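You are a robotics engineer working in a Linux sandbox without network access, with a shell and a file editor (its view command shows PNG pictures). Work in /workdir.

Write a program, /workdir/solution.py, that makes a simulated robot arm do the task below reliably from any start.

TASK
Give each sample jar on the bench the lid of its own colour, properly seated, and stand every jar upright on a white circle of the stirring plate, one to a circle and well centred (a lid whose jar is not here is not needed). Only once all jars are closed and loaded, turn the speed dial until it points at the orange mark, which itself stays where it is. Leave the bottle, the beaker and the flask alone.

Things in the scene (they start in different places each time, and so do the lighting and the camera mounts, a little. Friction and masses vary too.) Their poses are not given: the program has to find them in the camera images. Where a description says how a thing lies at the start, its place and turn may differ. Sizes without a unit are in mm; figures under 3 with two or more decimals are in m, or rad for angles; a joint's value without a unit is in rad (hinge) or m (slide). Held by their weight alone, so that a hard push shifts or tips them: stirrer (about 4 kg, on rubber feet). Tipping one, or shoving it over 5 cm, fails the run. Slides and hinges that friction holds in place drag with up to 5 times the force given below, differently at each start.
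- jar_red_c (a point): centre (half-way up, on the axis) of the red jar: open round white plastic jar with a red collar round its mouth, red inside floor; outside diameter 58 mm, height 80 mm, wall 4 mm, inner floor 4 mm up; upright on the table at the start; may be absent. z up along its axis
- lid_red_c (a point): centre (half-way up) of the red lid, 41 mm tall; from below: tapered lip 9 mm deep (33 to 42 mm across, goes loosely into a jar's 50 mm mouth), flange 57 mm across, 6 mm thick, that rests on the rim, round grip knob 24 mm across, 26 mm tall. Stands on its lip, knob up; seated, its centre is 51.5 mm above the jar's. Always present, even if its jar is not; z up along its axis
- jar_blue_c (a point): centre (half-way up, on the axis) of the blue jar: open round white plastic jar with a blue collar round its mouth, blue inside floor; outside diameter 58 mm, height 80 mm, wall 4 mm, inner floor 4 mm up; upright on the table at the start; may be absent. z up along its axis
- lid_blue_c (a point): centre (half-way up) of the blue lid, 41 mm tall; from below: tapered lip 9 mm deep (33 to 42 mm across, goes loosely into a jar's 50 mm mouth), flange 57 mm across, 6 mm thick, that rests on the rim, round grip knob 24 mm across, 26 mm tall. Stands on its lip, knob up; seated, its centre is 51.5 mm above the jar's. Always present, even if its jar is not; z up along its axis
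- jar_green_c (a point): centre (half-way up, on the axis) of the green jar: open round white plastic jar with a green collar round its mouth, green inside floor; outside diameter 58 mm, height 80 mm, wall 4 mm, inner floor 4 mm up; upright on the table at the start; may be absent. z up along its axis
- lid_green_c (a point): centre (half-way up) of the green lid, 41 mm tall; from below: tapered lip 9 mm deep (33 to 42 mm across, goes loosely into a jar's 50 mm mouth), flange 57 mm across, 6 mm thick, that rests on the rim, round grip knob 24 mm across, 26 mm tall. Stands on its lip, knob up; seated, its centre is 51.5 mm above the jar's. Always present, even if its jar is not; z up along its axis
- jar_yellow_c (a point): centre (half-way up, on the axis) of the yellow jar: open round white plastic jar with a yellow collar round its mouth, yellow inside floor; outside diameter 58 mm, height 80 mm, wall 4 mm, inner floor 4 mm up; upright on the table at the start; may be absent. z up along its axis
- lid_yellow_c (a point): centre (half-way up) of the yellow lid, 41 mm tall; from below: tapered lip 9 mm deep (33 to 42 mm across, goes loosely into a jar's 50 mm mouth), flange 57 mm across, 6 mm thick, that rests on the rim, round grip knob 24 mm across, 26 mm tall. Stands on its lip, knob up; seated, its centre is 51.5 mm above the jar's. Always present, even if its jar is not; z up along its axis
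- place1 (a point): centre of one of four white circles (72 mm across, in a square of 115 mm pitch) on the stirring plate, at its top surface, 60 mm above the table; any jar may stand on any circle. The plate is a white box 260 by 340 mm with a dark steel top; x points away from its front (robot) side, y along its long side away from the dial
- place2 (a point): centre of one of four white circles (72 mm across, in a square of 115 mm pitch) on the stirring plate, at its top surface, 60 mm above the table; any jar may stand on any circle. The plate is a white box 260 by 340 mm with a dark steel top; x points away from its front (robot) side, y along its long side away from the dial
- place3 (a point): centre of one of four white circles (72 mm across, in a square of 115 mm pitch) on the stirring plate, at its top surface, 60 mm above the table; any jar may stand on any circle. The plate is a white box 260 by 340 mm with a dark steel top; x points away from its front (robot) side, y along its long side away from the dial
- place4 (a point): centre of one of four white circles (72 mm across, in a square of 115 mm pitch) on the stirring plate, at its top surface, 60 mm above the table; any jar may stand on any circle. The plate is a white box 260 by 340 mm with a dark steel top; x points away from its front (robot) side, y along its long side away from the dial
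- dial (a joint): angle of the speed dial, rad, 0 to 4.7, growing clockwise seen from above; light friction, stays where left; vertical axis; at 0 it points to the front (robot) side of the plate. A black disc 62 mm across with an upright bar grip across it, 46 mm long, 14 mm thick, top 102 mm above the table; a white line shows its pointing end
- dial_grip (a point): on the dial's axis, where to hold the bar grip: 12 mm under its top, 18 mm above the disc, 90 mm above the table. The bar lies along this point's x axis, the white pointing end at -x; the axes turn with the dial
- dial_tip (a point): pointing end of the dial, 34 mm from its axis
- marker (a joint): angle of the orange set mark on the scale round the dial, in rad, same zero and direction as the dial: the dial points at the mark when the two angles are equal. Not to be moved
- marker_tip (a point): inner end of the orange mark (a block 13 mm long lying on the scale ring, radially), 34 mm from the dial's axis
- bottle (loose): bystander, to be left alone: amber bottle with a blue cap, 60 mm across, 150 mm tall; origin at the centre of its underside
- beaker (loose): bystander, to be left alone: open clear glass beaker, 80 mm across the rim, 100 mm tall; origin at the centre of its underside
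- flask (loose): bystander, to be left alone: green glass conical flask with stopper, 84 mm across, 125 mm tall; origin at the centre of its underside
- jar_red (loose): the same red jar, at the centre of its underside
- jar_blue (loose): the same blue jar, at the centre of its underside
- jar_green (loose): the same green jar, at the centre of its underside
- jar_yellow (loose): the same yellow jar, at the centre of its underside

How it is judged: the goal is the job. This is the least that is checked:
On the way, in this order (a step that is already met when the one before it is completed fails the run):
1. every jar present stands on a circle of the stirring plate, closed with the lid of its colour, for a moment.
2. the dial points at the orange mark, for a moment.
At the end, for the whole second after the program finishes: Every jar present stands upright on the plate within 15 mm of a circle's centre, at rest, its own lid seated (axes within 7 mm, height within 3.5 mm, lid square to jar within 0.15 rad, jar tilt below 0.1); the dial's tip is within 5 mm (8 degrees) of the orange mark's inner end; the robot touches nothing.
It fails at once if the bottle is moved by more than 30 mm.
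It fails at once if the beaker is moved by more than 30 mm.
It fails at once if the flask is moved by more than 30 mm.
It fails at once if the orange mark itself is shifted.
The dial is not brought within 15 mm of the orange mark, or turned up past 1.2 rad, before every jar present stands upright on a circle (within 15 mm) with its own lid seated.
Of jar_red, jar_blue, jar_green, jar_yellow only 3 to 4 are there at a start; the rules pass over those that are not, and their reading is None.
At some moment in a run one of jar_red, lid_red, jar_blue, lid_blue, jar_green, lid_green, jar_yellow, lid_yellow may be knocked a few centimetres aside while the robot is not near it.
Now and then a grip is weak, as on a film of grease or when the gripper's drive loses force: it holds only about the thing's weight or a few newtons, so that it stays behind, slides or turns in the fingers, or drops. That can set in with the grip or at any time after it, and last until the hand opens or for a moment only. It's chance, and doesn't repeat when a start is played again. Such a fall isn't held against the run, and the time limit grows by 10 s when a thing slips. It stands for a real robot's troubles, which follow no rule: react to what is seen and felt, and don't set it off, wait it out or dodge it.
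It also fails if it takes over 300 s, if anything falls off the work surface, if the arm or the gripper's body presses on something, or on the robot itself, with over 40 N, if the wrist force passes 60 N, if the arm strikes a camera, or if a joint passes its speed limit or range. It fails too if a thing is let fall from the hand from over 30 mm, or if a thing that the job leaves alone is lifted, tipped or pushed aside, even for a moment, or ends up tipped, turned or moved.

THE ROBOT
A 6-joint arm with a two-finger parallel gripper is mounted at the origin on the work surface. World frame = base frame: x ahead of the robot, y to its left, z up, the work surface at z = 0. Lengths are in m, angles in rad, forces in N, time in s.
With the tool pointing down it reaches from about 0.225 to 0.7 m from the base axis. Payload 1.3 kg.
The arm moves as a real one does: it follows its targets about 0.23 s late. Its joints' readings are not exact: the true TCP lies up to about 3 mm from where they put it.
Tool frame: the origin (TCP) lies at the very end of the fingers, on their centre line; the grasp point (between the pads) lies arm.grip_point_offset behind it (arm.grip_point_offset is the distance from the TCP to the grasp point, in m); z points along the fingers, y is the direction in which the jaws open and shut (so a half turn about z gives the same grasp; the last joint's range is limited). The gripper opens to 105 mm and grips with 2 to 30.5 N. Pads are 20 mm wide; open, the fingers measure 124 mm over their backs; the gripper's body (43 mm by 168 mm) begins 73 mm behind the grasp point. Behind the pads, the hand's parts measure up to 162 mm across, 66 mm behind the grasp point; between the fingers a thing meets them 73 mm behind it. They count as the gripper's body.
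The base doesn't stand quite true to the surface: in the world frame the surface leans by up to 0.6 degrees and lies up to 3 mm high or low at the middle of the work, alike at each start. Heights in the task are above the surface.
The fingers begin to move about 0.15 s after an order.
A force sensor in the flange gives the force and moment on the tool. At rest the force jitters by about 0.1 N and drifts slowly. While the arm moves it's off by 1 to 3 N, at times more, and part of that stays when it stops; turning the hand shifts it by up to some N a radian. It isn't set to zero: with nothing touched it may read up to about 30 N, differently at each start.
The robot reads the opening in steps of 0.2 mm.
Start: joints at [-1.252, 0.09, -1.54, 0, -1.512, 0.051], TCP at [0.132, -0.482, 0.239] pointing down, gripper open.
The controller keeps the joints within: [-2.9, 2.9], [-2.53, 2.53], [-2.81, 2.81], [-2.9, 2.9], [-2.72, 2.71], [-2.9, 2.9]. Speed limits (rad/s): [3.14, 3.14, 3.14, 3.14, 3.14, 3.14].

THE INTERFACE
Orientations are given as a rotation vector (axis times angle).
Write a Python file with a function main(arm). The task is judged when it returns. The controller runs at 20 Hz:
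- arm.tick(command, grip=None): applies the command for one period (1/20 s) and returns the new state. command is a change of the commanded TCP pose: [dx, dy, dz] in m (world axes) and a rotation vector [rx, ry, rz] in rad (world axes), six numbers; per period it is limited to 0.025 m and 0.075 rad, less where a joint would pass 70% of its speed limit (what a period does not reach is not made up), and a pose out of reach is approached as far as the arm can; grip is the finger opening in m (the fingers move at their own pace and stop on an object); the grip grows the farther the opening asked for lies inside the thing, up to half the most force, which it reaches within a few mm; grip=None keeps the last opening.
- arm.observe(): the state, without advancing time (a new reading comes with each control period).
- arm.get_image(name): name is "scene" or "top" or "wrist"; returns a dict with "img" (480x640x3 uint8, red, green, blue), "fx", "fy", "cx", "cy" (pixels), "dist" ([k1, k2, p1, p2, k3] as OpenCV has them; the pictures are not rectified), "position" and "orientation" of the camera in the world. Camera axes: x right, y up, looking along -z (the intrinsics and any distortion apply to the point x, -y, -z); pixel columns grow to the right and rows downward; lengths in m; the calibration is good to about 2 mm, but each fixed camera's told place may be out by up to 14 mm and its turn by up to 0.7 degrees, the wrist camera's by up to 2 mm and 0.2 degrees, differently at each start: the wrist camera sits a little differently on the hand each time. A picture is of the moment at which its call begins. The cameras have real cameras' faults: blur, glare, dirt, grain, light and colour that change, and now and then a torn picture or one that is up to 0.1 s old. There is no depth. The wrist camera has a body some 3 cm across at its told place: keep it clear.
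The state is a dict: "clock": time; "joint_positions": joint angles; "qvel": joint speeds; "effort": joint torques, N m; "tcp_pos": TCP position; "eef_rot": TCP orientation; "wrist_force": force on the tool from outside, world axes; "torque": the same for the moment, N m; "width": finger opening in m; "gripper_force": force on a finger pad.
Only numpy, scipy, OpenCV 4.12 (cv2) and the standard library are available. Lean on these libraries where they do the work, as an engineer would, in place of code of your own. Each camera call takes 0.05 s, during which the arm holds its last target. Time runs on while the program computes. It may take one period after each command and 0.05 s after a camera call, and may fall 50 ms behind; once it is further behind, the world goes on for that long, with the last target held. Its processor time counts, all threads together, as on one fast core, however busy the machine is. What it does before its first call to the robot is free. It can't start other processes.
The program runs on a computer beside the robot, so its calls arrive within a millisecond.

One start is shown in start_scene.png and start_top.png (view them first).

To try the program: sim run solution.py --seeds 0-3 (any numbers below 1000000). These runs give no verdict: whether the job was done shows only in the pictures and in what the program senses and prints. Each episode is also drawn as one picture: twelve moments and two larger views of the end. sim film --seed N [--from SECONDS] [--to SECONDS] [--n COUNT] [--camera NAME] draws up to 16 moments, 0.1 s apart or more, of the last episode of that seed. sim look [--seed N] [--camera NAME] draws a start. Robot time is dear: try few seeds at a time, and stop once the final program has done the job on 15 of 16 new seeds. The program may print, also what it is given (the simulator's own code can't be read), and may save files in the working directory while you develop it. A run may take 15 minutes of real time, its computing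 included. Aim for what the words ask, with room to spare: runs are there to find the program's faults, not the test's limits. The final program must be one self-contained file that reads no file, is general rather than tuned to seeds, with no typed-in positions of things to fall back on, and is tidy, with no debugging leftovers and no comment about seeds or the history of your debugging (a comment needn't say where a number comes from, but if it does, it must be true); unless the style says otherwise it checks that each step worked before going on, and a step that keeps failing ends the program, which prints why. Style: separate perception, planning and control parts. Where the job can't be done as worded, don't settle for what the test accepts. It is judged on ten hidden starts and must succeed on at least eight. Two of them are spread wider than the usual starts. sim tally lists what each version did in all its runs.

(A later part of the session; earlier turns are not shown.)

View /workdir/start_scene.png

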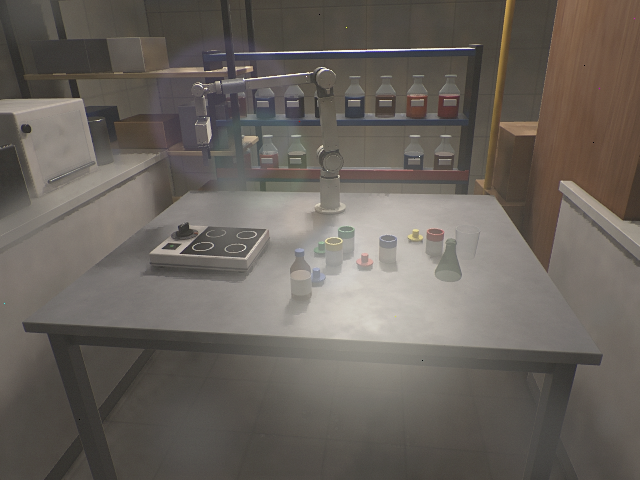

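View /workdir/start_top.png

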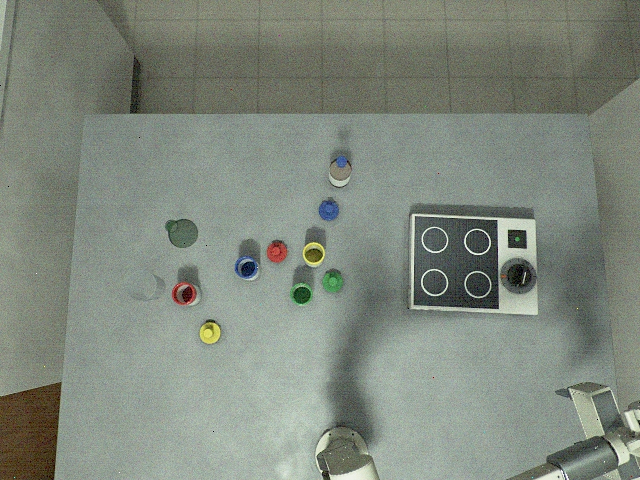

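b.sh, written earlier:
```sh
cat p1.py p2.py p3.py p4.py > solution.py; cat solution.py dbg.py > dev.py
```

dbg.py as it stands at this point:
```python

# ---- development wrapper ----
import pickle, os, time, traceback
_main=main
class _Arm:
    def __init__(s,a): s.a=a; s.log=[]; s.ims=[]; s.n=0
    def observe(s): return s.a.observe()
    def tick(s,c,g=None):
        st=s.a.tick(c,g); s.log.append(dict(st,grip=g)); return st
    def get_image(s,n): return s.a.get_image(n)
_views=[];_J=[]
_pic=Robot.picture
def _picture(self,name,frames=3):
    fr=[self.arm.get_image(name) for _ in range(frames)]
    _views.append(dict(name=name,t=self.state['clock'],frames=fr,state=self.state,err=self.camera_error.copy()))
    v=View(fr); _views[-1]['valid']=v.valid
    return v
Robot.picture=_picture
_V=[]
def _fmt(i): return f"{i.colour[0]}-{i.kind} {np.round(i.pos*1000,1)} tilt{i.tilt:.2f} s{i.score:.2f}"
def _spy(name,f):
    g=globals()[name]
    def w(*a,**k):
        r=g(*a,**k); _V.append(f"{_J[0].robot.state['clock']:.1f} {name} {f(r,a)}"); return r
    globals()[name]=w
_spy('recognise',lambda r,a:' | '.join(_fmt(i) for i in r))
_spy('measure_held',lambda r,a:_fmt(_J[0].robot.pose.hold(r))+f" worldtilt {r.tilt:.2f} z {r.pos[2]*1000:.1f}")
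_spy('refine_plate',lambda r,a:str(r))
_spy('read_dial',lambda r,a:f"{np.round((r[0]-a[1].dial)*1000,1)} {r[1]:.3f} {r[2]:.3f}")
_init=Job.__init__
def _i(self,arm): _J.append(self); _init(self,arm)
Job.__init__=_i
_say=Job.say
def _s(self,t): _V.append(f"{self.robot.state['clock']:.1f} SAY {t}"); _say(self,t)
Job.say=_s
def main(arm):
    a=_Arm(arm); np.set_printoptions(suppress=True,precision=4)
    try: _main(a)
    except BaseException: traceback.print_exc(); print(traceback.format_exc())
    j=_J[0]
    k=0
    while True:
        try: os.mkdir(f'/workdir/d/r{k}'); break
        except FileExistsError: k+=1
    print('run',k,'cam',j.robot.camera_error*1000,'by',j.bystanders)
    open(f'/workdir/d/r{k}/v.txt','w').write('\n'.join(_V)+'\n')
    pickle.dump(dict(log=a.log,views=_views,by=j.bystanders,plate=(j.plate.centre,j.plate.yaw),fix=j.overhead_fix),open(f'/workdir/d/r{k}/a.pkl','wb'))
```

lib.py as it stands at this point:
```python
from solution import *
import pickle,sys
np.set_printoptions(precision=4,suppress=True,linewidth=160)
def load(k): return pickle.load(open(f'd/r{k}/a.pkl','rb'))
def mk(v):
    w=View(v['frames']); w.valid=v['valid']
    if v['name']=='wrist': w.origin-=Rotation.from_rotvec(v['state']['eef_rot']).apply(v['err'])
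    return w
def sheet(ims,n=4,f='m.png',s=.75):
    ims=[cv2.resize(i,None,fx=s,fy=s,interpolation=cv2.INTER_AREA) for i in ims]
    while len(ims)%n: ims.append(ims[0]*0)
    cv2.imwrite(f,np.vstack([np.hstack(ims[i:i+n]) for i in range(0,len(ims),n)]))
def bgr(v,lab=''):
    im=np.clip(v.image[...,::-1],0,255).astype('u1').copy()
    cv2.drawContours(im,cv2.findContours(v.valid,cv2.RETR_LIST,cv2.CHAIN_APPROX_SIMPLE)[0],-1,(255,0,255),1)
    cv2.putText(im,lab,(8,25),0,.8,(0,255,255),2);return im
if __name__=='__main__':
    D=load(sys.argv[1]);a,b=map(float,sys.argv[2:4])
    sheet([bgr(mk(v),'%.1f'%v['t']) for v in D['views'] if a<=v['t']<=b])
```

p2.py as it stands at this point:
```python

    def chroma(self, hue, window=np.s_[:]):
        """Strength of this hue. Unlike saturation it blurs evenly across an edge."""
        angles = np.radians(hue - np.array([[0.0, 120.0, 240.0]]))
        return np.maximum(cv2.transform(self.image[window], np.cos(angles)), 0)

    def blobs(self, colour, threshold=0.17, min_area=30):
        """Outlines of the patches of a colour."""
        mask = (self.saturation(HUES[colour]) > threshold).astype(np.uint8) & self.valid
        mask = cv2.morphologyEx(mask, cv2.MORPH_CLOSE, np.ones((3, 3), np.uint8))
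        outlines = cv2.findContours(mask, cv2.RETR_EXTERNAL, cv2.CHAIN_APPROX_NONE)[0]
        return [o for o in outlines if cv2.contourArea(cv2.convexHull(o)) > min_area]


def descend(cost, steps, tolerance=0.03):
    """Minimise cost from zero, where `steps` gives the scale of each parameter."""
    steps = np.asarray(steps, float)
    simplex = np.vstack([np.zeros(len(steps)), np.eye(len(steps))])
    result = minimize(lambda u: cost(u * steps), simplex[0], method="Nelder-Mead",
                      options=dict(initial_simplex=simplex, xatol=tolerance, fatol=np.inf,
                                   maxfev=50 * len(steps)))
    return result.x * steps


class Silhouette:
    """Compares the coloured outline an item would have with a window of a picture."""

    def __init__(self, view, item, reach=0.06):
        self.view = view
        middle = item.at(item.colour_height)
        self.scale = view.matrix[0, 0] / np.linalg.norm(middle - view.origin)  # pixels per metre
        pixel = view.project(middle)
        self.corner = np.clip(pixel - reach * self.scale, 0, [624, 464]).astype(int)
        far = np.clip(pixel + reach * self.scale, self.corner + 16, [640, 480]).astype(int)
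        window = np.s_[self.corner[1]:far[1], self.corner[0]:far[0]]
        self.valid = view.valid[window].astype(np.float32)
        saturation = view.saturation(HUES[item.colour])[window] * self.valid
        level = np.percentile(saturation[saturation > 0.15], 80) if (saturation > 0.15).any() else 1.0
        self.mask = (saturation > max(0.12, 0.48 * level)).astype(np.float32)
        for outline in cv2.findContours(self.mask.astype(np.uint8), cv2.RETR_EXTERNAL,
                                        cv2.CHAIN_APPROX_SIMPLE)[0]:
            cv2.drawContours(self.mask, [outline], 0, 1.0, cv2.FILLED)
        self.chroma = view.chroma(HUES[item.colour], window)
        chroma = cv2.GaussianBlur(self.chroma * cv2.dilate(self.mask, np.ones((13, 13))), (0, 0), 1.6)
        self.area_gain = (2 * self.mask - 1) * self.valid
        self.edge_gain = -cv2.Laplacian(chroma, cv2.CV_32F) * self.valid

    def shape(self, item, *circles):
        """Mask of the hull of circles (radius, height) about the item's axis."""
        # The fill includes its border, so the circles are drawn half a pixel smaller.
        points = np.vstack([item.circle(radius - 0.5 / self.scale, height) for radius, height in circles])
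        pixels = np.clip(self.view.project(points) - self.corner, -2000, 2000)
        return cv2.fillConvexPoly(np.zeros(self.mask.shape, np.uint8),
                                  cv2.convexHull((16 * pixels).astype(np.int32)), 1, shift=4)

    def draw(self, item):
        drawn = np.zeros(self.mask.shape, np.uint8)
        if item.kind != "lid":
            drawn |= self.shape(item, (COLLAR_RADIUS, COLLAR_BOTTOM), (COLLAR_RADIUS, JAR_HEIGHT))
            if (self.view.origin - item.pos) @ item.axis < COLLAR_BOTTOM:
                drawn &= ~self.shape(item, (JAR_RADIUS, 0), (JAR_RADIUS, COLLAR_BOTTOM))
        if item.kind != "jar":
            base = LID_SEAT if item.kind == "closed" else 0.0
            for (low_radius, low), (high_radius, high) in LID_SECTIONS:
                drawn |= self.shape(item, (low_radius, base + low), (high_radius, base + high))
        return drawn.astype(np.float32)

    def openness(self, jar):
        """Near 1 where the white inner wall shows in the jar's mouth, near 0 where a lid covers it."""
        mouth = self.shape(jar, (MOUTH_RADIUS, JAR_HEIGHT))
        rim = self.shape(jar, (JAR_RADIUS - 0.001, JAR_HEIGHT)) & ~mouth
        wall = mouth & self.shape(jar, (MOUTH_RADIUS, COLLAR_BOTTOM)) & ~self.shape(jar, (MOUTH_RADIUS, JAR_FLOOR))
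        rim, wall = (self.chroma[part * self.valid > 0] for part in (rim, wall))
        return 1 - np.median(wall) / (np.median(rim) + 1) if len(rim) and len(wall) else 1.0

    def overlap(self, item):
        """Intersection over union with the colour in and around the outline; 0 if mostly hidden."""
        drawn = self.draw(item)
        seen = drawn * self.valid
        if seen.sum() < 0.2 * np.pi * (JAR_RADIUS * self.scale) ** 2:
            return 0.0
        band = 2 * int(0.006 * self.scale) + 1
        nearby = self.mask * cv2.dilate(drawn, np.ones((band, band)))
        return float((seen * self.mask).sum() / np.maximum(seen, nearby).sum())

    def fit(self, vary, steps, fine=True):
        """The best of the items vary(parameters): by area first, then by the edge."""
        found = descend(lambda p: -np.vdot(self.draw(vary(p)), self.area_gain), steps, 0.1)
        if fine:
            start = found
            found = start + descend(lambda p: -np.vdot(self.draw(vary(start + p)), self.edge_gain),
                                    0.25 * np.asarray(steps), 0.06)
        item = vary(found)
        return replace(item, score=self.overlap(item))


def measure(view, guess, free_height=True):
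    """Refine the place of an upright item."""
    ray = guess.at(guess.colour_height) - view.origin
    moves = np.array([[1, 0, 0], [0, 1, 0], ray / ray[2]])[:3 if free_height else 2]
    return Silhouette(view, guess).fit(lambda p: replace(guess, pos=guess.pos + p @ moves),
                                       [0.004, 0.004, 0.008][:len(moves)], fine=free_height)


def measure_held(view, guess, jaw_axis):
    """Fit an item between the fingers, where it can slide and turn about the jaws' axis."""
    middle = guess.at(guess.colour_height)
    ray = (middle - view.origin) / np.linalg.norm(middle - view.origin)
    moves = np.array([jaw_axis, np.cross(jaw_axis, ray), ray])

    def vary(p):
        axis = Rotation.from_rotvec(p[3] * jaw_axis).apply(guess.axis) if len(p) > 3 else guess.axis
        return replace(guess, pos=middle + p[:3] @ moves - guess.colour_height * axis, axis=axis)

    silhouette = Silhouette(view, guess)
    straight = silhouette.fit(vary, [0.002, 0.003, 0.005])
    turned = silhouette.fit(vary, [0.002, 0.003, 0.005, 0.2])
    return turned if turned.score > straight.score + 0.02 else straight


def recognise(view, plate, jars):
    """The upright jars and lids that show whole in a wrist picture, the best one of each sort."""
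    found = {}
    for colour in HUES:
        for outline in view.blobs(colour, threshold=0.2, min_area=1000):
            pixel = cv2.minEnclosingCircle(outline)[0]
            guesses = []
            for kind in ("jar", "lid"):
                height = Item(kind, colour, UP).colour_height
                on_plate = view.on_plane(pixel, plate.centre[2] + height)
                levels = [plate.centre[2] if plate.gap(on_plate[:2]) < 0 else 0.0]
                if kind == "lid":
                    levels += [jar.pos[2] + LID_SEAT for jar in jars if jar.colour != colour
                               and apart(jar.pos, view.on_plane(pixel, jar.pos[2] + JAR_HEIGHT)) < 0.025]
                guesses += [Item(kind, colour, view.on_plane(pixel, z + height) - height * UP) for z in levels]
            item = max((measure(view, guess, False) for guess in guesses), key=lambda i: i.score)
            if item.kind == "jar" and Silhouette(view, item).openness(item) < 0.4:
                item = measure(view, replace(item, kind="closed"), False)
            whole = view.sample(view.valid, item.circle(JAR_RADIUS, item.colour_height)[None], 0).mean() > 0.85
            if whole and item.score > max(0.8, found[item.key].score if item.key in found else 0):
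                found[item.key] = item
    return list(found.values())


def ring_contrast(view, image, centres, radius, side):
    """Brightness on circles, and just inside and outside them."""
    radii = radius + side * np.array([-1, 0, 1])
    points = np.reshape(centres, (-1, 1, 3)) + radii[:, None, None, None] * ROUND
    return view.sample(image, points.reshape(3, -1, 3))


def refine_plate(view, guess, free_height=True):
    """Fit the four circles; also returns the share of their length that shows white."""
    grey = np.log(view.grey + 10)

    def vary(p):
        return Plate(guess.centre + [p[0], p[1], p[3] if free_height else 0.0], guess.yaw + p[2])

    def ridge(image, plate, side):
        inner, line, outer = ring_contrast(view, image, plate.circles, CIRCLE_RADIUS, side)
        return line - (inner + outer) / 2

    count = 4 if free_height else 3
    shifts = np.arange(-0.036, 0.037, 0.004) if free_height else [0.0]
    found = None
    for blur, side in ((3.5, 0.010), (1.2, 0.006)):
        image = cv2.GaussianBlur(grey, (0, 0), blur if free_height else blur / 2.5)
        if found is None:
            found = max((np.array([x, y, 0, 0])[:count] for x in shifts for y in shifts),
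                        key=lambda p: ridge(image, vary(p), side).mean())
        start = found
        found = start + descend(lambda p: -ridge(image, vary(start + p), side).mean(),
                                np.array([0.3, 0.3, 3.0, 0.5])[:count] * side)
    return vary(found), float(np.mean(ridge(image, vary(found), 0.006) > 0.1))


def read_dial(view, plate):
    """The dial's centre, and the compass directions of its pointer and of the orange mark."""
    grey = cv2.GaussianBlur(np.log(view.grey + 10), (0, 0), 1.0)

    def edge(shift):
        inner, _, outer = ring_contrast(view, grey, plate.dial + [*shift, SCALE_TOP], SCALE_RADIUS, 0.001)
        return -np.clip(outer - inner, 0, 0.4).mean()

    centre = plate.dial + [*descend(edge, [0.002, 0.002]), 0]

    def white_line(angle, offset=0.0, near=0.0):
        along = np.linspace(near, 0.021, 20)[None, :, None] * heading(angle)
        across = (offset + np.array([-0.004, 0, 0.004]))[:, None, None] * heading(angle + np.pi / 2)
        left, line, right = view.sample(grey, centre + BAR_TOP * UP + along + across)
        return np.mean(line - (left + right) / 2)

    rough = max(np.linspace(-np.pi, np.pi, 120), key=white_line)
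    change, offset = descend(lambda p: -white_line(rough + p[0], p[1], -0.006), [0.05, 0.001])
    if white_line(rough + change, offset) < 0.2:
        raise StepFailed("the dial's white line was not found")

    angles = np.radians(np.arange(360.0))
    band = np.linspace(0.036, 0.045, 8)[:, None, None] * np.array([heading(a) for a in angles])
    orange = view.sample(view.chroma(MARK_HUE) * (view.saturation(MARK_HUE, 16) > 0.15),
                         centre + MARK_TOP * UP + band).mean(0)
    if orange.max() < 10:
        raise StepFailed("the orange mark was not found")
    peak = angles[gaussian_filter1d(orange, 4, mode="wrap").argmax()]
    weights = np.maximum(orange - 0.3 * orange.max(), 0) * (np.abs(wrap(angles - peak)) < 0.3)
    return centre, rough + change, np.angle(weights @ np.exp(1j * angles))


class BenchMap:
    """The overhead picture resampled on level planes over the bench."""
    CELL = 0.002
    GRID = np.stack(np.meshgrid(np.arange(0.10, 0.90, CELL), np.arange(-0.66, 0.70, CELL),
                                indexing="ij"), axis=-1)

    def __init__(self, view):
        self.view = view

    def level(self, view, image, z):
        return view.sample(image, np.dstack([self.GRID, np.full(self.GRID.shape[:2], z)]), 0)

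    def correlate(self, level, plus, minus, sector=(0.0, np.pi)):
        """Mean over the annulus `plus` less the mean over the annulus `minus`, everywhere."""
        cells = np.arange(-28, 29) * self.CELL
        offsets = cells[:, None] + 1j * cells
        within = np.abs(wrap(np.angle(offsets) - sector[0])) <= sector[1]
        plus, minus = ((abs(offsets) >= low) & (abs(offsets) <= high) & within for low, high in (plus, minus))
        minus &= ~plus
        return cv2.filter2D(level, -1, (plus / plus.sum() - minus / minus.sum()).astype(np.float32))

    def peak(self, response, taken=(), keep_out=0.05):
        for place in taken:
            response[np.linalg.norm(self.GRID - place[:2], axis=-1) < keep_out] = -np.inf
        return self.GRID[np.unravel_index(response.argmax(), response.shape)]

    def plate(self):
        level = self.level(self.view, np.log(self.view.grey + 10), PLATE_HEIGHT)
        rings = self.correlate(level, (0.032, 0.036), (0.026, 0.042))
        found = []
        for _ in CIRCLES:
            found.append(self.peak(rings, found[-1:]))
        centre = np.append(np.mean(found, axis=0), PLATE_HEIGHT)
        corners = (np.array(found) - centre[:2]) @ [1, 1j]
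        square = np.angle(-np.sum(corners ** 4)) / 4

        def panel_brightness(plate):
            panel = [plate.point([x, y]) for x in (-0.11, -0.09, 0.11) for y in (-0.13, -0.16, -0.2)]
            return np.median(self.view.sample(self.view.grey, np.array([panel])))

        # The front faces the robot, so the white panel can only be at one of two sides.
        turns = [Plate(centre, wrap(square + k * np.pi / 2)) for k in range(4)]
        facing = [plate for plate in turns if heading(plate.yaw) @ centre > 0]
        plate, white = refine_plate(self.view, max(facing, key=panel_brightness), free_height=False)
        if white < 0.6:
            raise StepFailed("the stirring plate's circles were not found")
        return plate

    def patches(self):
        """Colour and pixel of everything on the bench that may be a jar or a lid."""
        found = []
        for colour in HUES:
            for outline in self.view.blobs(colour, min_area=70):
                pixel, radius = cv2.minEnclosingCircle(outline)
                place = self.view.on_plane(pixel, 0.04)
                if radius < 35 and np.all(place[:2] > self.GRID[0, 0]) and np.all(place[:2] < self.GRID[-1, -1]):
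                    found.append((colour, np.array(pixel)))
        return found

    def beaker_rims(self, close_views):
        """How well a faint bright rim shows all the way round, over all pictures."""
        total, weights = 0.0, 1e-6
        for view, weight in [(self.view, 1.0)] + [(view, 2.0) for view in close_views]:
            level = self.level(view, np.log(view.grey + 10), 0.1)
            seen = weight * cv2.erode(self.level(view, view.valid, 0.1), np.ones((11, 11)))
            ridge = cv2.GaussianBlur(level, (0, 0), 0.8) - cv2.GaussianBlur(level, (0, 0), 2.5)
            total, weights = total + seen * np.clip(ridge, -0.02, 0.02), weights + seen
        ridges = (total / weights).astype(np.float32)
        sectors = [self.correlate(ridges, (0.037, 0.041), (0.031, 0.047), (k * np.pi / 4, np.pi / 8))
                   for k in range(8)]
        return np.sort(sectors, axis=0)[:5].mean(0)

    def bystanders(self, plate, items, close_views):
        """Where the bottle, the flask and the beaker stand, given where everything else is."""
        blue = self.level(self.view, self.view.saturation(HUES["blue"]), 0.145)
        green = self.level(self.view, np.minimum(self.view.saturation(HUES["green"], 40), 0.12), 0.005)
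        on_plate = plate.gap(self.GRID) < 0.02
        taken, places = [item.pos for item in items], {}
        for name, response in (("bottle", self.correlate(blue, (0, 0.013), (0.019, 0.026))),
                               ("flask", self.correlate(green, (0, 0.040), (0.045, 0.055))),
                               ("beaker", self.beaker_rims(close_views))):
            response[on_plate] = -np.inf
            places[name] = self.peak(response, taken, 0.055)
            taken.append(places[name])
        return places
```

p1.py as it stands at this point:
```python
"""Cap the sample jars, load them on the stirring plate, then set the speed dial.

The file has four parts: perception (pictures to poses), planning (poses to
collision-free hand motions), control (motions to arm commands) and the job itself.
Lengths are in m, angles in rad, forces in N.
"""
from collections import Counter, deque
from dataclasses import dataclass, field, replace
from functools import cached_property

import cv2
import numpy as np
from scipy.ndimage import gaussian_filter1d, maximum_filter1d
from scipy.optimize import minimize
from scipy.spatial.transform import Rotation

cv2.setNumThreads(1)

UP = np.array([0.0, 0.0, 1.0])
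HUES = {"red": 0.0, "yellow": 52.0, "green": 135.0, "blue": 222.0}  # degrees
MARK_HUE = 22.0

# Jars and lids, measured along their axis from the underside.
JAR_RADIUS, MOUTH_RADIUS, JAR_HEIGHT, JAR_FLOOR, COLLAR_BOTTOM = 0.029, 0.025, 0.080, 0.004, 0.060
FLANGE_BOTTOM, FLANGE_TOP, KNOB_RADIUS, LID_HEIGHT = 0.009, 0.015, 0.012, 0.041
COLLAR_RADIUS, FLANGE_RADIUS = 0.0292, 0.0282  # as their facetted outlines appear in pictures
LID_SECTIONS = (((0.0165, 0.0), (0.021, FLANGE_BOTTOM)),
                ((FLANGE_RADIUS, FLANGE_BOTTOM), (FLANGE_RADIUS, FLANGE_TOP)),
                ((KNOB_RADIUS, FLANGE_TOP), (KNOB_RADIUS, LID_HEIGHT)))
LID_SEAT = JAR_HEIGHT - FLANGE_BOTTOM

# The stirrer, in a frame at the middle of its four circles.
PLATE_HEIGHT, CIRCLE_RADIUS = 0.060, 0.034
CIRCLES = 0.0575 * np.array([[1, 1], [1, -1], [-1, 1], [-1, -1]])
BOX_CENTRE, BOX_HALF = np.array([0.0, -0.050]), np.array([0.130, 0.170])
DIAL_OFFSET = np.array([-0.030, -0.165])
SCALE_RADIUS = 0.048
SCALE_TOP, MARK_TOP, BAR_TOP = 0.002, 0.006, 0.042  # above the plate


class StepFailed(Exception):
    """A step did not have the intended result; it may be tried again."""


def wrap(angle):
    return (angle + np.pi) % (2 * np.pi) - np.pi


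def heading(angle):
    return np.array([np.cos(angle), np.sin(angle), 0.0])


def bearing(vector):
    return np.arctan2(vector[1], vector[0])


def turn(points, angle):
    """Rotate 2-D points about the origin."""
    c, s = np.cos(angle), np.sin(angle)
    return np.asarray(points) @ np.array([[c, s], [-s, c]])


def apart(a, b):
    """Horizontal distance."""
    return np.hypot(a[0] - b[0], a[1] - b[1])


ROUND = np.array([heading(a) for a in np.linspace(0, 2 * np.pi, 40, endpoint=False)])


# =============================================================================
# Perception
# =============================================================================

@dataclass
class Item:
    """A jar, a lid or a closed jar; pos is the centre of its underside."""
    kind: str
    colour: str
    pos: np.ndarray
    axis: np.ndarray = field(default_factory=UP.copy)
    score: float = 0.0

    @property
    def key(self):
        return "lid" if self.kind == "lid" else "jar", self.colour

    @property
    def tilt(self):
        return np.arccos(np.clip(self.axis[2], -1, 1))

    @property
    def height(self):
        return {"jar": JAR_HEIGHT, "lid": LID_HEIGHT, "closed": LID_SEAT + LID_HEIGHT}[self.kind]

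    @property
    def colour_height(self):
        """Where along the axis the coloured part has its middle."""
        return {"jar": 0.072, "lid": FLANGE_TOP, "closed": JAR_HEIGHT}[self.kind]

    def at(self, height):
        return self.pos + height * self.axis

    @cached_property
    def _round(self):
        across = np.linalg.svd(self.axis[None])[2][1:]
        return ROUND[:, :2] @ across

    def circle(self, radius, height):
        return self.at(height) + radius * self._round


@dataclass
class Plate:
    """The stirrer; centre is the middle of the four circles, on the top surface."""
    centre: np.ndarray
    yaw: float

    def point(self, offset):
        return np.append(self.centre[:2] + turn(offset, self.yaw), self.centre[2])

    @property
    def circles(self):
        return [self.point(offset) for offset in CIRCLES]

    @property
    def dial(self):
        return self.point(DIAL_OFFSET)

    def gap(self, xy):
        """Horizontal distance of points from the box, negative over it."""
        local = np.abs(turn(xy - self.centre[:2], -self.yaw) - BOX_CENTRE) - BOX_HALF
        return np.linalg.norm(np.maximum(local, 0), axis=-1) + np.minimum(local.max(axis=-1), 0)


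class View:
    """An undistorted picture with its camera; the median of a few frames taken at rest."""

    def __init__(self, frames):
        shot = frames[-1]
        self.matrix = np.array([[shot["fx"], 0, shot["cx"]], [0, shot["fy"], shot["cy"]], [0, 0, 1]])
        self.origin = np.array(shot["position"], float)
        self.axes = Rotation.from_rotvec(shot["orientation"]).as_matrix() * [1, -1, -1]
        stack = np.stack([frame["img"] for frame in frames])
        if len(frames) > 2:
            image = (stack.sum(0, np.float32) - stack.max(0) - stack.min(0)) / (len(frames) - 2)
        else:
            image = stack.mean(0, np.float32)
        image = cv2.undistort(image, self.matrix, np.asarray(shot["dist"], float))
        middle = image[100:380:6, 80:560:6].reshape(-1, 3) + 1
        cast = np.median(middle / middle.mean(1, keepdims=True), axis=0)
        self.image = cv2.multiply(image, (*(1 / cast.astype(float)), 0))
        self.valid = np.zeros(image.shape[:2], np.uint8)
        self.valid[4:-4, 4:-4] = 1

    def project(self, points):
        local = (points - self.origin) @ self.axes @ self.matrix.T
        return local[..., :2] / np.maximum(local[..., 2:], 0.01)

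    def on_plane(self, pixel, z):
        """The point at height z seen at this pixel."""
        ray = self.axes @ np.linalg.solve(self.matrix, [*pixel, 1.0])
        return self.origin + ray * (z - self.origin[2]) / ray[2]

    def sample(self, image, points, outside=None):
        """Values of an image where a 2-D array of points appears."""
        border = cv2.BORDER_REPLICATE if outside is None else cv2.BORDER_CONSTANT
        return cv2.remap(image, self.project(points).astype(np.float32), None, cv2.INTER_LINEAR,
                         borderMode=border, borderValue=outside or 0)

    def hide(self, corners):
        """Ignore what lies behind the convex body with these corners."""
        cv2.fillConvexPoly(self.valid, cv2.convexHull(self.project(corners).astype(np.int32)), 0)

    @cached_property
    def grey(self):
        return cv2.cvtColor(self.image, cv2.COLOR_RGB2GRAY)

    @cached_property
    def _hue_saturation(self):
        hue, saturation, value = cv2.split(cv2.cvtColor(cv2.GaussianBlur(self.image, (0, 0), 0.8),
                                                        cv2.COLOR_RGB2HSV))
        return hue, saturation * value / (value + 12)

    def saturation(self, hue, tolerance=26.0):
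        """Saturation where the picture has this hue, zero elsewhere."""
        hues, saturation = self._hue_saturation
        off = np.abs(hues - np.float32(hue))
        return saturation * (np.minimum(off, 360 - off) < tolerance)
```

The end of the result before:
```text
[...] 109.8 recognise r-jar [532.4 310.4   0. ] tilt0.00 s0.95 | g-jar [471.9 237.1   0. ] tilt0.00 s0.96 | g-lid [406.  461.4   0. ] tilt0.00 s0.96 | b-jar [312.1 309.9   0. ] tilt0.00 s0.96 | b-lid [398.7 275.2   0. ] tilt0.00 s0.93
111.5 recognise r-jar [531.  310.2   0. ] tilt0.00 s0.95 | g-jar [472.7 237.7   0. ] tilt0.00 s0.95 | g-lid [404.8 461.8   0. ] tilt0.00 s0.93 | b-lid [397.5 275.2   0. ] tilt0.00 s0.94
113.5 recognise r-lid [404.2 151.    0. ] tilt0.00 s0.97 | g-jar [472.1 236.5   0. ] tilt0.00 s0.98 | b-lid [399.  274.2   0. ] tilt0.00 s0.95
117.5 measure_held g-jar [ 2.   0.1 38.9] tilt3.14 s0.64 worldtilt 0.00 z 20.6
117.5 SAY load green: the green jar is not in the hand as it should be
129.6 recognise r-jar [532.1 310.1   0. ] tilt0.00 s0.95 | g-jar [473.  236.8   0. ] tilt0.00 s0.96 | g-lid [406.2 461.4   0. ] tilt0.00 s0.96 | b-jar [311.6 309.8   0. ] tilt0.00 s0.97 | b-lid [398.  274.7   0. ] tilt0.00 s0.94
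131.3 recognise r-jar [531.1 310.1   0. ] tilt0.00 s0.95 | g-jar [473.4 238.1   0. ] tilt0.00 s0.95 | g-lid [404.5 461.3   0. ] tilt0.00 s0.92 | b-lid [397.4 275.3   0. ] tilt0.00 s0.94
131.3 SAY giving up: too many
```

```bash
cd /workdir; python3 - <<'E'
s=open('dbg.py').read()
s=s.replace("""    pickle.dump(dict(log""","""    for i,v in enumerate(_views):
        fr=v.pop('frames'); st=np.stack([f['img'] for f in fr])
        im=((st.sum(0,np.float32)-st.max(0)-st.min(0))/(len(fr)-2)+.5).astype('u1') if len(fr)>2 else st[-1]
        cv2.imwrite(f'/workdir/d/r{k}/{i}.png',im[...,::-1]); v['cam']={a:b for a,b in fr[-1].items() if a!='img'}; v['file']=f'/workdir/d/r{k}/{i}.png'
        v['valid']=np.packbits(v['valid'])
    pickle.dump(dict(log""")
open('dbg.py','w').write(s)
s=open('lib.py').read()
s=s.replace("View(v['frames']); w.valid=v['valid']","View([dict(v['cam'],img=cv2.imread(v['file'])[...,::-1])]); w.valid=np.unpackbits(v['valid']).reshape(480,640)")
open('lib.py','w').write(s)
s=open('p2.py').read()
s=s.replace('''        drawn = self.draw(item)
        seen = drawn * self.valid
''','''        drawn = self.draw(item)
        counted = self.valid * (1 - self.inside(item)) if item.kind == "jar" else self.valid
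        seen = drawn * counted
''').replace("nearby = self.mask * cv2.dilate","nearby = counted * self.mask * cv2.dilate").replace("if seen.sum() < 0.2 * np.pi","if (drawn * self.valid).sum() < 0.2 * np.pi")
s=s.replace("return float((seen * self.mask).sum() / np.maximum(seen, nearby).sum())","return float((seen * self.mask).sum() / (np.maximum(seen, nearby).sum() + 1))")
s=s.replace('''    def openness(self, jar):''','''    def inside(self, jar):
        """Mask of what shows of the jar's inside, below its collar."""
        return self.shape(jar, (MOUTH_RADIUS, JAR_HEIGHT)) & self.shape(jar, (MOUTH_RADIUS, COLLAR_BOTTOM))

    def tint(self, item):
        """Typical saturation of the item's coloured part, and how far its hue is from the item's own."""
        hue, saturation = (part[self.window] for part in self.view.hue_saturation)
        part = self.draw(item) * self.mask * self.valid > 0
        if not part.any():
            return 0.0, 180.0
        off = (hue[part] - HUES[item.colour] + 180) % 360 - 180
        return np.percentile(saturation[part], 80), np.median(off)

    def openness(self, jar):''')
s=s.replace("wall = mouth & self.shape(jar, (MOUTH_RADIUS, COLLAR_BOTTOM)) & ~","wall = self.inside(jar) & ~")
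s=s.replace("        window = np.s_[self","        self.window = window = np.s_[self")
s=s.replace('''            if item.kind == "jar" and Silhouette(view, item).openness(item) < 0.4:''','''            silhouette = Silhouette(view, item)
            saturation, off_hue = silhouette.tint(item)
            if saturation < 0.25 or abs(off_hue) > 13:  # the amber bottle or the green flask
                continue
            if item.kind == "jar" and silhouette.openness(item) < 0.4:''')
open('p2.py','w').write(s)
s=open('p1.py').read().replace("_hue_saturation","hue_saturation")
open('p1.py','w').write(s)
E
cat >> dbg.py <<'E'
_tint=Silhouette.tint
def _t(s,i):
    r=_tint(s,i); _V.append(f"      tint {_fmt(i)} {r[0]:.2f} {r[1]:.0f} open {s.openness(i) if i.kind=='jar' else 9:.2f}"); return r
Silhouette.tint=_t
E
sh b.sh; sim run dev.py --seeds 1; cat d/r2/v.txt
```

```text
seed 1: ran (195.99 s, 1.24 s of it while the program computed)
  peaks (forces smoothed over 0.04 s; joint_speed as a share of its limit): {'wrist_N': 7.54, 'joint_speed': 0.45}
  printed:
      18.2 s  found jars: yellow, green, blue, red
      32.8 s  yellow jar loaded, 1.0 mm off centre
      46.9 s  green jar loaded, 2.0 mm off centre
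      61.4 s  red jar loaded, 1.6 mm off centre
      76.6 s  blue jar loaded, 1.1 mm off centre
      91.2 s  green jar loaded, 2.1 mm off centre
      97.7 s  cap yellow: it slipped out of the fingers
     125.8 s  yellow jar closed; lid 0.5 mm off its axis, 2.8 mm high
     145.3 s  green jar closed; lid 0.9 mm off its axis, -1.7 mm high
     161.1 s  red jar closed; lid 1.6 mm off its axis, 4.2 mm high
     177.9 s  blue jar closed; lid 1.0 mm off its axis, 4.5 mm high
     181.6 s  dial at 0.037 rad, mark at 2.929 rad
     191.4 s  dial at 2.905 rad, mark at 2.932 rad
     193.8 s  done
    run 2 cam [-2.9648 -2.5962  0.    ] by {'bottle': array([ 0.774, -0.06 ]), 'flask': array([0.648, 0.408]), 'beaker': array([0.448, 0.546])}
seed 1 drawn, picture: /workdir/pics/film_4_1.png
1 run
0.0 refine_plate (Plate(centre=array([ 0.5212, -0.1802,  0.06  ]), yaw=np.float64(0.17906471939824053)), 1.0)
5.0 refine_plate (Plate(centre=array([ 0.5313, -0.1964,  0.0569]), yaw=np.float64(0.17538359191441039)), 1.0)
9.2 refine_plate (Plate(centre=array([ 0.5272, -0.2031,  0.0572]), yaw=np.float64(0.17651652344557844)), 1.0)
      tint r-jar [776.2 -59.3   0. ] tilt0.00 s0.82 0.55 20 open 0.14
      tint y-lid [629.6 144.5   0. ] tilt0.00 s0.91 0.53 1 open 9.00
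      tint y-jar [700.7  18.9   0. ] tilt0.00 s0.96 0.56 2 open 0.56
      tint g-jar [507.7 178.6   0. ] tilt0.00 s0.92 0.42 -6 open 0.55
      tint b-lid [769.8 -50.1   0. ] tilt0.00 s0.52 0.57 1 open 9.00
12.2 recognise y-lid [629.6 144.5   0. ] tilt0.00 s0.91 | y-jar [700.7  18.9   0. ] tilt0.00 s0.96 | g-jar [507.7 178.6   0. ] tilt0.00 s0.92
      tint r-jar [776.1 -59.3   0. ] tilt0.00 s0.82 0.55 19 open 0.06
      tint y-lid [629.9 143.9   0. ] tilt0.00 s0.92 0.53 1 open 9.00
      tint y-jar [700.5  18.8   0. ] tilt0.00 s0.95 0.56 2 open 0.54
      tint g-jar [507.6 178.3   0. ] tilt0.00 s0.93 0.42 -6 open 0.53
      tint b-lid [771.4 -53.4   0. ] tilt0.00 s0.52 0.56 1 open 9.00
12.9 recognise y-lid [629.9 143.9   0. ] tilt0.00 s0.92 | y-jar [700.5  18.8   0. ] tilt0.00 s0.95 | g-jar [507.6 178.3   0. ] tilt0.00 s0.93
      tint r-lid [404.5 151.9   0. ] tilt0.00 s0.93 0.63 1 open 9.00
      tint g-jar [506.7 177.8   0. ] tilt0.00 s0.92 0.46 -5 open 0.62
      tint b-jar [312.3 312.1   0. ] tilt0.00 s0.94 0.60 2 open 0.80
      tint b-lid [398.4 275.4   0. ] tilt0.00 s0.92 0.56 2 open 9.00
15.2 recognise r-lid [404.5 151.9   0. ] tilt0.00 s0.93 | b-jar [312.3 312.1   0. ] tilt0.00 s0.94 | b-lid [398.4 275.4   0. ] tilt0.00 s0.92
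      tint r-lid [403.7 151.7   0. ] tilt0.00 s0.96 0.65 1 open 9.00
      tint r-jar [531.5 310.8   0. ] tilt0.00 s0.93 0.64 1 open 0.58
      tint y-lid [629.2 145.    0. ] tilt0.00 s0.93 0.54 2 open 9.00
      tint g-jar [506.5 178.5   0. ] tilt0.00 s0.96 0.45 -5 open 0.70
      tint g-lid [405.7 462.6   0. ] tilt0.00 s0.96 0.30 -6 open 9.00
      tint b-lid [397.6 275.4   0. ] tilt0.00 s0.93 0.59 2 open 9.00
16.9 recognise r-lid [403.7 151.7   0. ] tilt0.00 s0.96 | r-jar [531.5 310.8   0. ] tilt0.00 s0.93 | y-lid [629.2 145.    0. ] tilt0.00 s0.93 | g-jar [506.5 178.5   0. ] tilt0.00 s0.96 | g-lid [405.7 462.6   0. ] tilt0.00 s0.96 | b-lid [397.6 275.4   0. ] tilt0.00 s0.93
      tint r-lid [404.2 151.6   0. ] tilt0.00 s0.97 0.68 0 open 9.00
      tint r-jar [531.  310.3   0. ] tilt0.00 s0.93 0.63 1 open 0.72
      tint y-lid [628.7 144.7   0. ] tilt0.00 s0.93 0.56 2 open 9.00
      tint g-jar [506.3 178.4   0. ] tilt0.00 s0.93 0.46 -5 open 0.70
      tint g-lid [404.6 461.9   0. ] tilt0.00 s0.95 0.24 -11 open 9.00
      tint g-lid [655.6 411.8   0. ] tilt0.00 s0.72 0.19 -3 open 9.00
      tint b-lid [397.9 274.8   0. ] tilt0.00 s0.94 0.63 1 open 9.00
18.2 recognise r-jar [531.  310.3   0. ] tilt0.00 s0.93 | y-lid [628.7 144.7   0. ] tilt0.00 s0.93 | g-jar [506.3 178.4   0. ] tilt0.00 s0.93 | b-lid [397.9 274.8   0. ] tilt0.00 s0.94
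18.2 SAY found jars: yellow, green, blue, red
      tint y-lid [629.5 142.9   0. ] tilt0.00 s0.95 0.54 1 open 9.00
      tint y-jar [701.   17.7   0. ] tilt0.00 s0.95 0.54 3 open 0.44
20.9 recognise y-lid [629.5 142.9   0. ] tilt0.00 s0.95 | y-jar [701.   17.7   0. ] tilt0.00 s0.95
25.0 measure_held y-jar [ 2.2  0.1 39.3] tilt3.14 s0.98 worldtilt 0.00 z 18.9
28.1 measure_held y-jar [ 1.8  0.3 39.8] tilt3.14 s0.97 worldtilt 0.00 z 76.6
      tint y-jar [ 481.7 -266.5   57. ] tilt0.00 s0.88 0.53 2 open 0.44
32.8 recognise y-jar [ 481.7 -266.5   57. ] tilt0.00 s0.88
32.8 SAY yellow jar loaded, 1.0 mm off centre
      tint r-lid [403.8 151.3   0. ] tilt0.00 s0.97 0.62 1 open 9.00
      tint r-jar [531.7 309.7   0. ] tilt0.00 s0.94 0.61 2 open 0.83
      tint g-jar [507.  177.8   0. ] tilt0.00 s0.96 0.45 -5 open 0.55
      tint b-lid [399.1 275.6   0. ] tilt0.00 s0.93 0.48 4 open 9.00
35.3 recognise r-lid [403.8 151.3   0. ] tilt0.00 s0.97 | g-jar [507.  177.8   0. ] tilt0.00 s0.96
39.3 measure_held g-jar [ 1.5 -0.  39.1] tilt3.14 s0.96 worldtilt 0.00 z 20.0
42.3 measure_held g-jar [ 2.2  0.5 38.6] tilt3.14 s0.91 worldtilt 0.00 z 77.7
      tint y-jar [ 481.2 -266.4   57. ] tilt0.00 s0.91 0.58 -1 open 0.66
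      tint g-jar [ 593.9 -246.5   57. ] tilt0.00 s0.91 0.41 -9 open 0.56
46.9 recognise y-jar [ 481.2 -266.4   57. ] tilt0.00 s0.91 | g-jar [ 593.9 -246.5   57. ] tilt0.00 s0.91
46.9 SAY green jar loaded, 2.0 mm off centre
      tint r-lid [404.2 151.8   0. ] tilt0.00 s0.99 0.68 0 open 9.00
      tint r-jar [532.6 310.6   0. ] tilt0.00 s0.92 0.61 1 open 0.57
      tint g-lid [404.7 462.9   0. ] tilt0.00 s0.98 0.38 -6 open 9.00
      tint b-lid [397.9 274.8   0. ] tilt0.00 s0.96 0.58 2 open 9.00
49.7 recognise r-jar [532.6 310.6   0. ] tilt0.00 s0.92 | g-lid [404.7 462.9   0. ] tilt0.00 s0.98 | b-lid [397.9 274.8   0. ] tilt0.00 s0.96
53.8 measure_held r-jar [ 2.4 -0.1 38.9] tilt3.14 s0.97 worldtilt 0.00 z 21.7
56.9 measure_held r-jar [ 2.2  0.1 39.3] tilt3.14 s0.98 worldtilt 0.00 z 76.7
      tint r-jar [ 461.2 -154.    57. ] tilt0.00 s0.88 0.61 1 open 0.60
      tint y-jar [ 481.2 -265.9   57. ] tilt0.00 s0.93 0.54 4 open 0.67
61.4 recognise r-jar [ 461.2 -154.    57. ] tilt0.00 s0.88 | y-jar [ 481.2 -265.9   57. ] tilt0.00 s0.93
61.4 SAY red jar loaded, 1.6 mm off centre
      tint r-lid [404.  151.1   0. ] tilt0.00 s0.99 0.71 0 open 9.00
      tint b-jar [313.5 310.6   0. ] tilt0.00 s0.95 0.59 1 open 0.62
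      tint b-lid [397.3 274.7   0. ] tilt0.00 s0.98 0.62 2 open 9.00
63.9 recognise b-jar [313.5 310.6   0. ] tilt0.00 s0.95
67.9 measure_held b-jar [ 1.5  0.2 38.6] tilt3.14 s0.98 worldtilt 0.00 z 21.1
71.8 measure_held b-jar [ 1.5  0.4 39. ] tilt3.14 s0.97 worldtilt 0.00 z 77.1
      tint r-jar [ 460.5 -154.9   57. ] tilt0.00 s0.92 0.62 1 open 0.78
      tint y-jar [ 481.5 -265.    57. ] tilt0.00 s0.92 0.56 0 open 0.68
      tint g-jar [ 551.9 -197.4   57. ] tilt0.00 s0.91 0.43 -7 open 0.69
      tint b-jar [ 575.3 -134.1   57. ] tilt0.00 s0.89 0.57 2 open 0.64
76.6 recognise g-jar [ 551.9 -197.4   57. ] tilt0.00 s0.91 | b-jar [ 575.3 -134.1   57. ] tilt0.00 s0.89
76.6 SAY blue jar loaded, 1.1 mm off centre
      tint r-jar [777.8 -82.    0. ] tilt0.00 s0.00 0.00 180 open 1.00
      tint r-jar [ 460.6 -154.1   57. ] tilt0.00 s0.95 0.59 2 open 0.73
      tint y-jar [ 480.3 -265.7   57. ] tilt0.00 s0.96 0.55 3 open 0.68
      tint g-jar [ 551.4 -197.1   57. ] tilt0.00 s0.86 0.43 -6 open 0.52
      tint b-jar [ 575.3 -133.4   57. ] tilt0.00 s0.93 0.60 1 open 0.76
79.3 recognise r-jar [ 460.6 -154.1   57. ] tilt0.00 s0.95 | g-jar [ 551.4 -197.1   57. ] tilt0.00 s0.86 | b-jar [ 575.3 -133.4   57. ] tilt0.00 s0.93
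83.3 measure_held g-jar [ 1.9  0.  39.3] tilt3.14 s0.96 worldtilt 0.00 z 78.2
86.6 measure_held g-jar [ 1.7  0.2 40. ] tilt3.14 s0.87 worldtilt 0.00 z 77.0
      tint r-jar [779.5 -52.5   0. ] tilt0.00 s0.91 0.26 18 open 0.07
      tint r-jar [ 460.1 -153.8   57. ] tilt0.00 s0.89 0.62 0 open 0.68
      tint r-jar [780.9 -54.    0. ] tilt0.00 s0.96 0.26 18 open 0.09
      tint y-jar [ 480.6 -266.4   57. ] tilt0.00 s0.93 0.56 0 open 0.65
      tint g-jar [ 596.  -244.2   57. ] tilt0.00 s0.90 0.39 -6 open 0.51
      tint b-jar [ 574.7 -133.5   57. ] tilt0.00 s0.95 0.56 3 open 0.79
91.2 recognise y-jar [ 480.6 -266.4   57. ] tilt0.00 s0.93 | g-jar [ 596.  -244.2   57. ] tilt0.00 s0.90 | b-jar [ 574.7 -133.5   57. ] tilt0.00 s0.95
91.2 SAY green jar loaded, 2.1 mm off centre
      tint r-lid [404.1 151.6   0. ] tilt0.00 s0.98 0.62 -1 open 9.00
      tint y-lid [629.  143.4   0. ] tilt0.00 s0.95 0.49 1 open 9.00
93.5 recognise y-lid [629.  143.4   0. ] tilt0.00 s0.95
97.7 SAY cap yellow: it slipped out of the fingers
      tint r-lid [404.4 152.5   0. ] tilt0.00 s0.97 0.67 1 open 9.00
      tint r-jar [ 461.3 -152.9   57. ] tilt0.00 s0.93 0.62 2 open 0.75
      tint y-jar [ 481.6 -265.2   57. ] tilt0.00 s0.88 0.52 2 open 0.47
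      tint g-jar [ 596.4 -243.2   57. ] tilt0.00 s0.93 0.47 -5 open 0.68
      tint b-jar [ 574.8 -134.7   57. ] tilt0.00 s0.95 0.59 -0 open 0.80
105.7 recognise r-jar [ 461.3 -152.9   57. ] tilt0.00 s0.93 | y-jar [ 481.6 -265.2   57. ] tilt0.00 s0.88
      tint r-jar [ 463.1 -151.2   57. ] tilt0.00 s0.99 0.65 0 open -0.11
      tint r-lid [403.7 151.7   0. ] tilt0.00 s0.97 0.61 0 open 9.00
      tint y-lid [628.8 144.6   0. ] tilt0.00 s0.91 0.55 2 open 9.00
      tint b-lid [399.2 274.    0. ] tilt0.00 s0.85 0.34 5 open 9.00
108.1 recognise r-lid [403.7 151.7   0. ] tilt0.00 s0.97 | y-lid [628.8 144.6   0. ] tilt0.00 s0.91 | b-lid [399.2 274.    0. ] tilt0.00 s0.85
      tint r-lid [403.6 151.4   0. ] tilt0.00 s0.98 0.63 -0 open 9.00
      tint y-lid [627.8 143.4   0. ] tilt0.00 s0.95 0.50 1 open 9.00
110.8 recognise y-lid [627.8 143.4   0. ] tilt0.00 s0.95
115.4 measure_held y-lid [-1.1  0.5 25.3] tilt3.14 s0.98 worldtilt 0.00 z 15.6
120.4 measure_held y-lid [-0.8 -0.8 20. ] tilt2.65 s0.87 worldtilt 0.49 z 153.0
      tint r-jar [ 461.1 -152.5   57. ] tilt0.00 s0.93 0.60 2 open 0.75
      tint y-jar [ 482.5 -267.    57. ] tilt0.00 s0.83 0.49 1 open 0.02
      tint b-jar [ 574.6 -135.    57. ] tilt0.00 s0.98 0.60 0 open 0.81
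125.8 recognise r-jar [ 461.1 -152.5   57. ] tilt0.00 s0.93 | y-closed [ 482.2 -267.4   57. ] tilt0.00 s0.93
125.8 SAY yellow jar closed; lid 0.5 mm off its axis, 2.8 mm high
      tint r-lid [404.  152.3   0. ] tilt0.00 s0.97 0.70 0 open 9.00
      tint g-lid [406.1 461.1   0. ] tilt0.00 s0.97 0.45 -5 open 9.00
      tint b-lid [398.7 275.    0. ] tilt0.00 s0.97 0.64 1 open 9.00
129.0 recognise g-lid [406.1 461.1   0. ] tilt0.00 s0.97 | b-lid [398.7 275.    0. ] tilt0.00 s0.97
133.4 measure_held g-lid [-1.5  0.5 25.1] tilt3.14 s0.97 worldtilt 0.00 z 18.2
139.5 measure_held g-lid [-0.8 -1.2 23.4] tilt2.55 s0.85 worldtilt 0.60 z 149.5
      tint r-jar [ 461.6 -154.    57. ] tilt0.00 s0.94 0.59 2 open 0.75
      tint y-jar [ 481.1 -266.6   57. ] tilt0.00 s0.86 0.55 2 open 0.09
      tint g-jar [ 597.7 -245.    57. ] tilt0.00 s0.86 0.41 -6 open 0.06
      tint b-jar [ 575.1 -133.3   57. ] tilt0.00 s0.96 0.61 2 open 0.78
145.3 recognise r-jar [ 461.6 -154.    57. ] tilt0.00 s0.94 | y-closed [ 482.9 -266.4   57. ] tilt0.00 s0.95 | g-closed [ 597.7 -244.9   57. ] tilt0.00 s0.95
145.3 SAY green jar closed; lid 0.9 mm off its axis, -1.7 mm high
      tint r-lid [403.9 151.4   0. ] tilt0.00 s0.95 0.62 1 open 9.00
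      tint b-lid [398.4 275.2   0. ] tilt0.00 s0.98 0.59 2 open 9.00
147.9 recognise r-lid [403.9 151.4   0. ] tilt0.00 s0.95 | b-lid [398.4 275.2   0. ] tilt0.00 s0.98
152.3 measure_held r-lid [-1.5  0.5 26.2] tilt3.14 s0.98 worldtilt 0.00 z 15.8
156.5 measure_held r-lid [ 4.5 -0.8 19.5] tilt3.14 s0.84 worldtilt 0.00 z 154.4
      tint r-jar [ 460.7 -153.8   57. ] tilt0.00 s0.77 0.63 1 open -0.03
      tint y-jar [ 482.9 -269.4   57. ] tilt0.00 s0.84 0.54 4 open 0.03
161.1 recognise r-closed [ 460.6 -153.9   57. ] tilt0.00 s0.91 | y-closed [ 482.  -266.7   57. ] tilt0.00 s0.94
161.1 SAY red jar closed; lid 1.6 mm off its axis, 4.2 mm high
      tint b-lid [399.3 274.8   0. ] tilt0.00 s0.96 0.59 1 open 9.00
163.5 recognise b-lid [399.3 274.8   0. ] tilt0.00 s0.96
167.9 measure_held b-lid [-1.5  0.5 25.9] tilt3.14 s0.98 worldtilt 0.00 z 17.0
172.6 measure_held b-lid [ 1.  -0.9 18.9] tilt2.66 s0.87 worldtilt 0.49 z 155.6
      tint r-jar [ 459.8 -155.    57. ] tilt0.00 s0.80 0.65 0 open 0.16
      tint y-jar [ 480.  -270.5   57. ] tilt0.00 s0.82 0.57 3 open 0.05
      tint g-jar [ 596.9 -245.2   57. ] tilt0.00 s0.88 0.45 -4 open 0.04
      tint b-jar [ 574.7 -134.5   57. ] tilt0.00 s0.84 0.58 2 open 0.02
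177.9 recognise g-closed [ 596.9 -243.5   57. ] tilt0.00 s0.95 | b-closed [ 575.  -134.6   57. ] tilt0.00 s0.94
177.9 SAY blue jar closed; lid 1.0 mm off its axis, 4.5 mm high
      tint r-jar [ 459.7 -153.1   57. ] tilt0.00 s0.84 0.59 0 open -0.00
      tint y-jar [ 481.4 -267.5   57. ] tilt0.00 s0.84 0.55 2 open -0.08
      tint g-jar [ 598.9 -245.5   57. ] tilt0.00 s0.85 0.40 -5 open 0.03
      tint b-jar [ 575.3 -133.    57. ] tilt0.00 s0.93 0.58 2 open -0.06
179.9 recognise r-closed [ 460.5 -153.1   57. ] tilt0.00 s0.94 | y-closed [ 481.4 -266.4   57. ] tilt0.00 s0.93 | g-closed [ 597.6 -245.3   57. ] tilt0.00 s0.94 | b-closed [ 575. -133.   57.] tilt0.00 s0.97
181.6 read_dial [ 1.2 -0.3  0. ] -3.003 0.389
181.6 SAY dial at 0.037 rad, mark at 2.929 rad
191.4 read_dial [ 0.5 -0.1  0. ] 0.413 0.385
191.4 SAY dial at 2.905 rad, mark at 2.932 rad
      tint r-jar [782.7 -53.    0. ] tilt0.00 s0.87 0.34 22 open 0.05
      tint r-jar [ 458.4 -152.8   57. ] tilt0.00 s0.85 0.60 1 open -0.06
      tint y-jar [ 480.8 -268.2   57. ] tilt0.00 s0.83 0.53 2 open -0.06
      tint g-jar [ 599.1 -244.2   57. ] tilt0.00 s0.85 0.41 -4 open -0.05
      tint b-jar [ 575.3 -133.1   57. ] tilt0.00 s0.91 0.60 1 open -0.05
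193.8 recognise r-closed [ 459.4 -153.7   57. ] tilt0.00 s0.94 | y-closed [ 480.8 -268.2   57. ] tilt0.00 s0.93 | g-closed [ 597.8 -244.7   57. ] tilt0.00 s0.94 | b-closed [ 575.7 -133.8   57. ] tilt0.00 s0.96
193.8 SAY done
```

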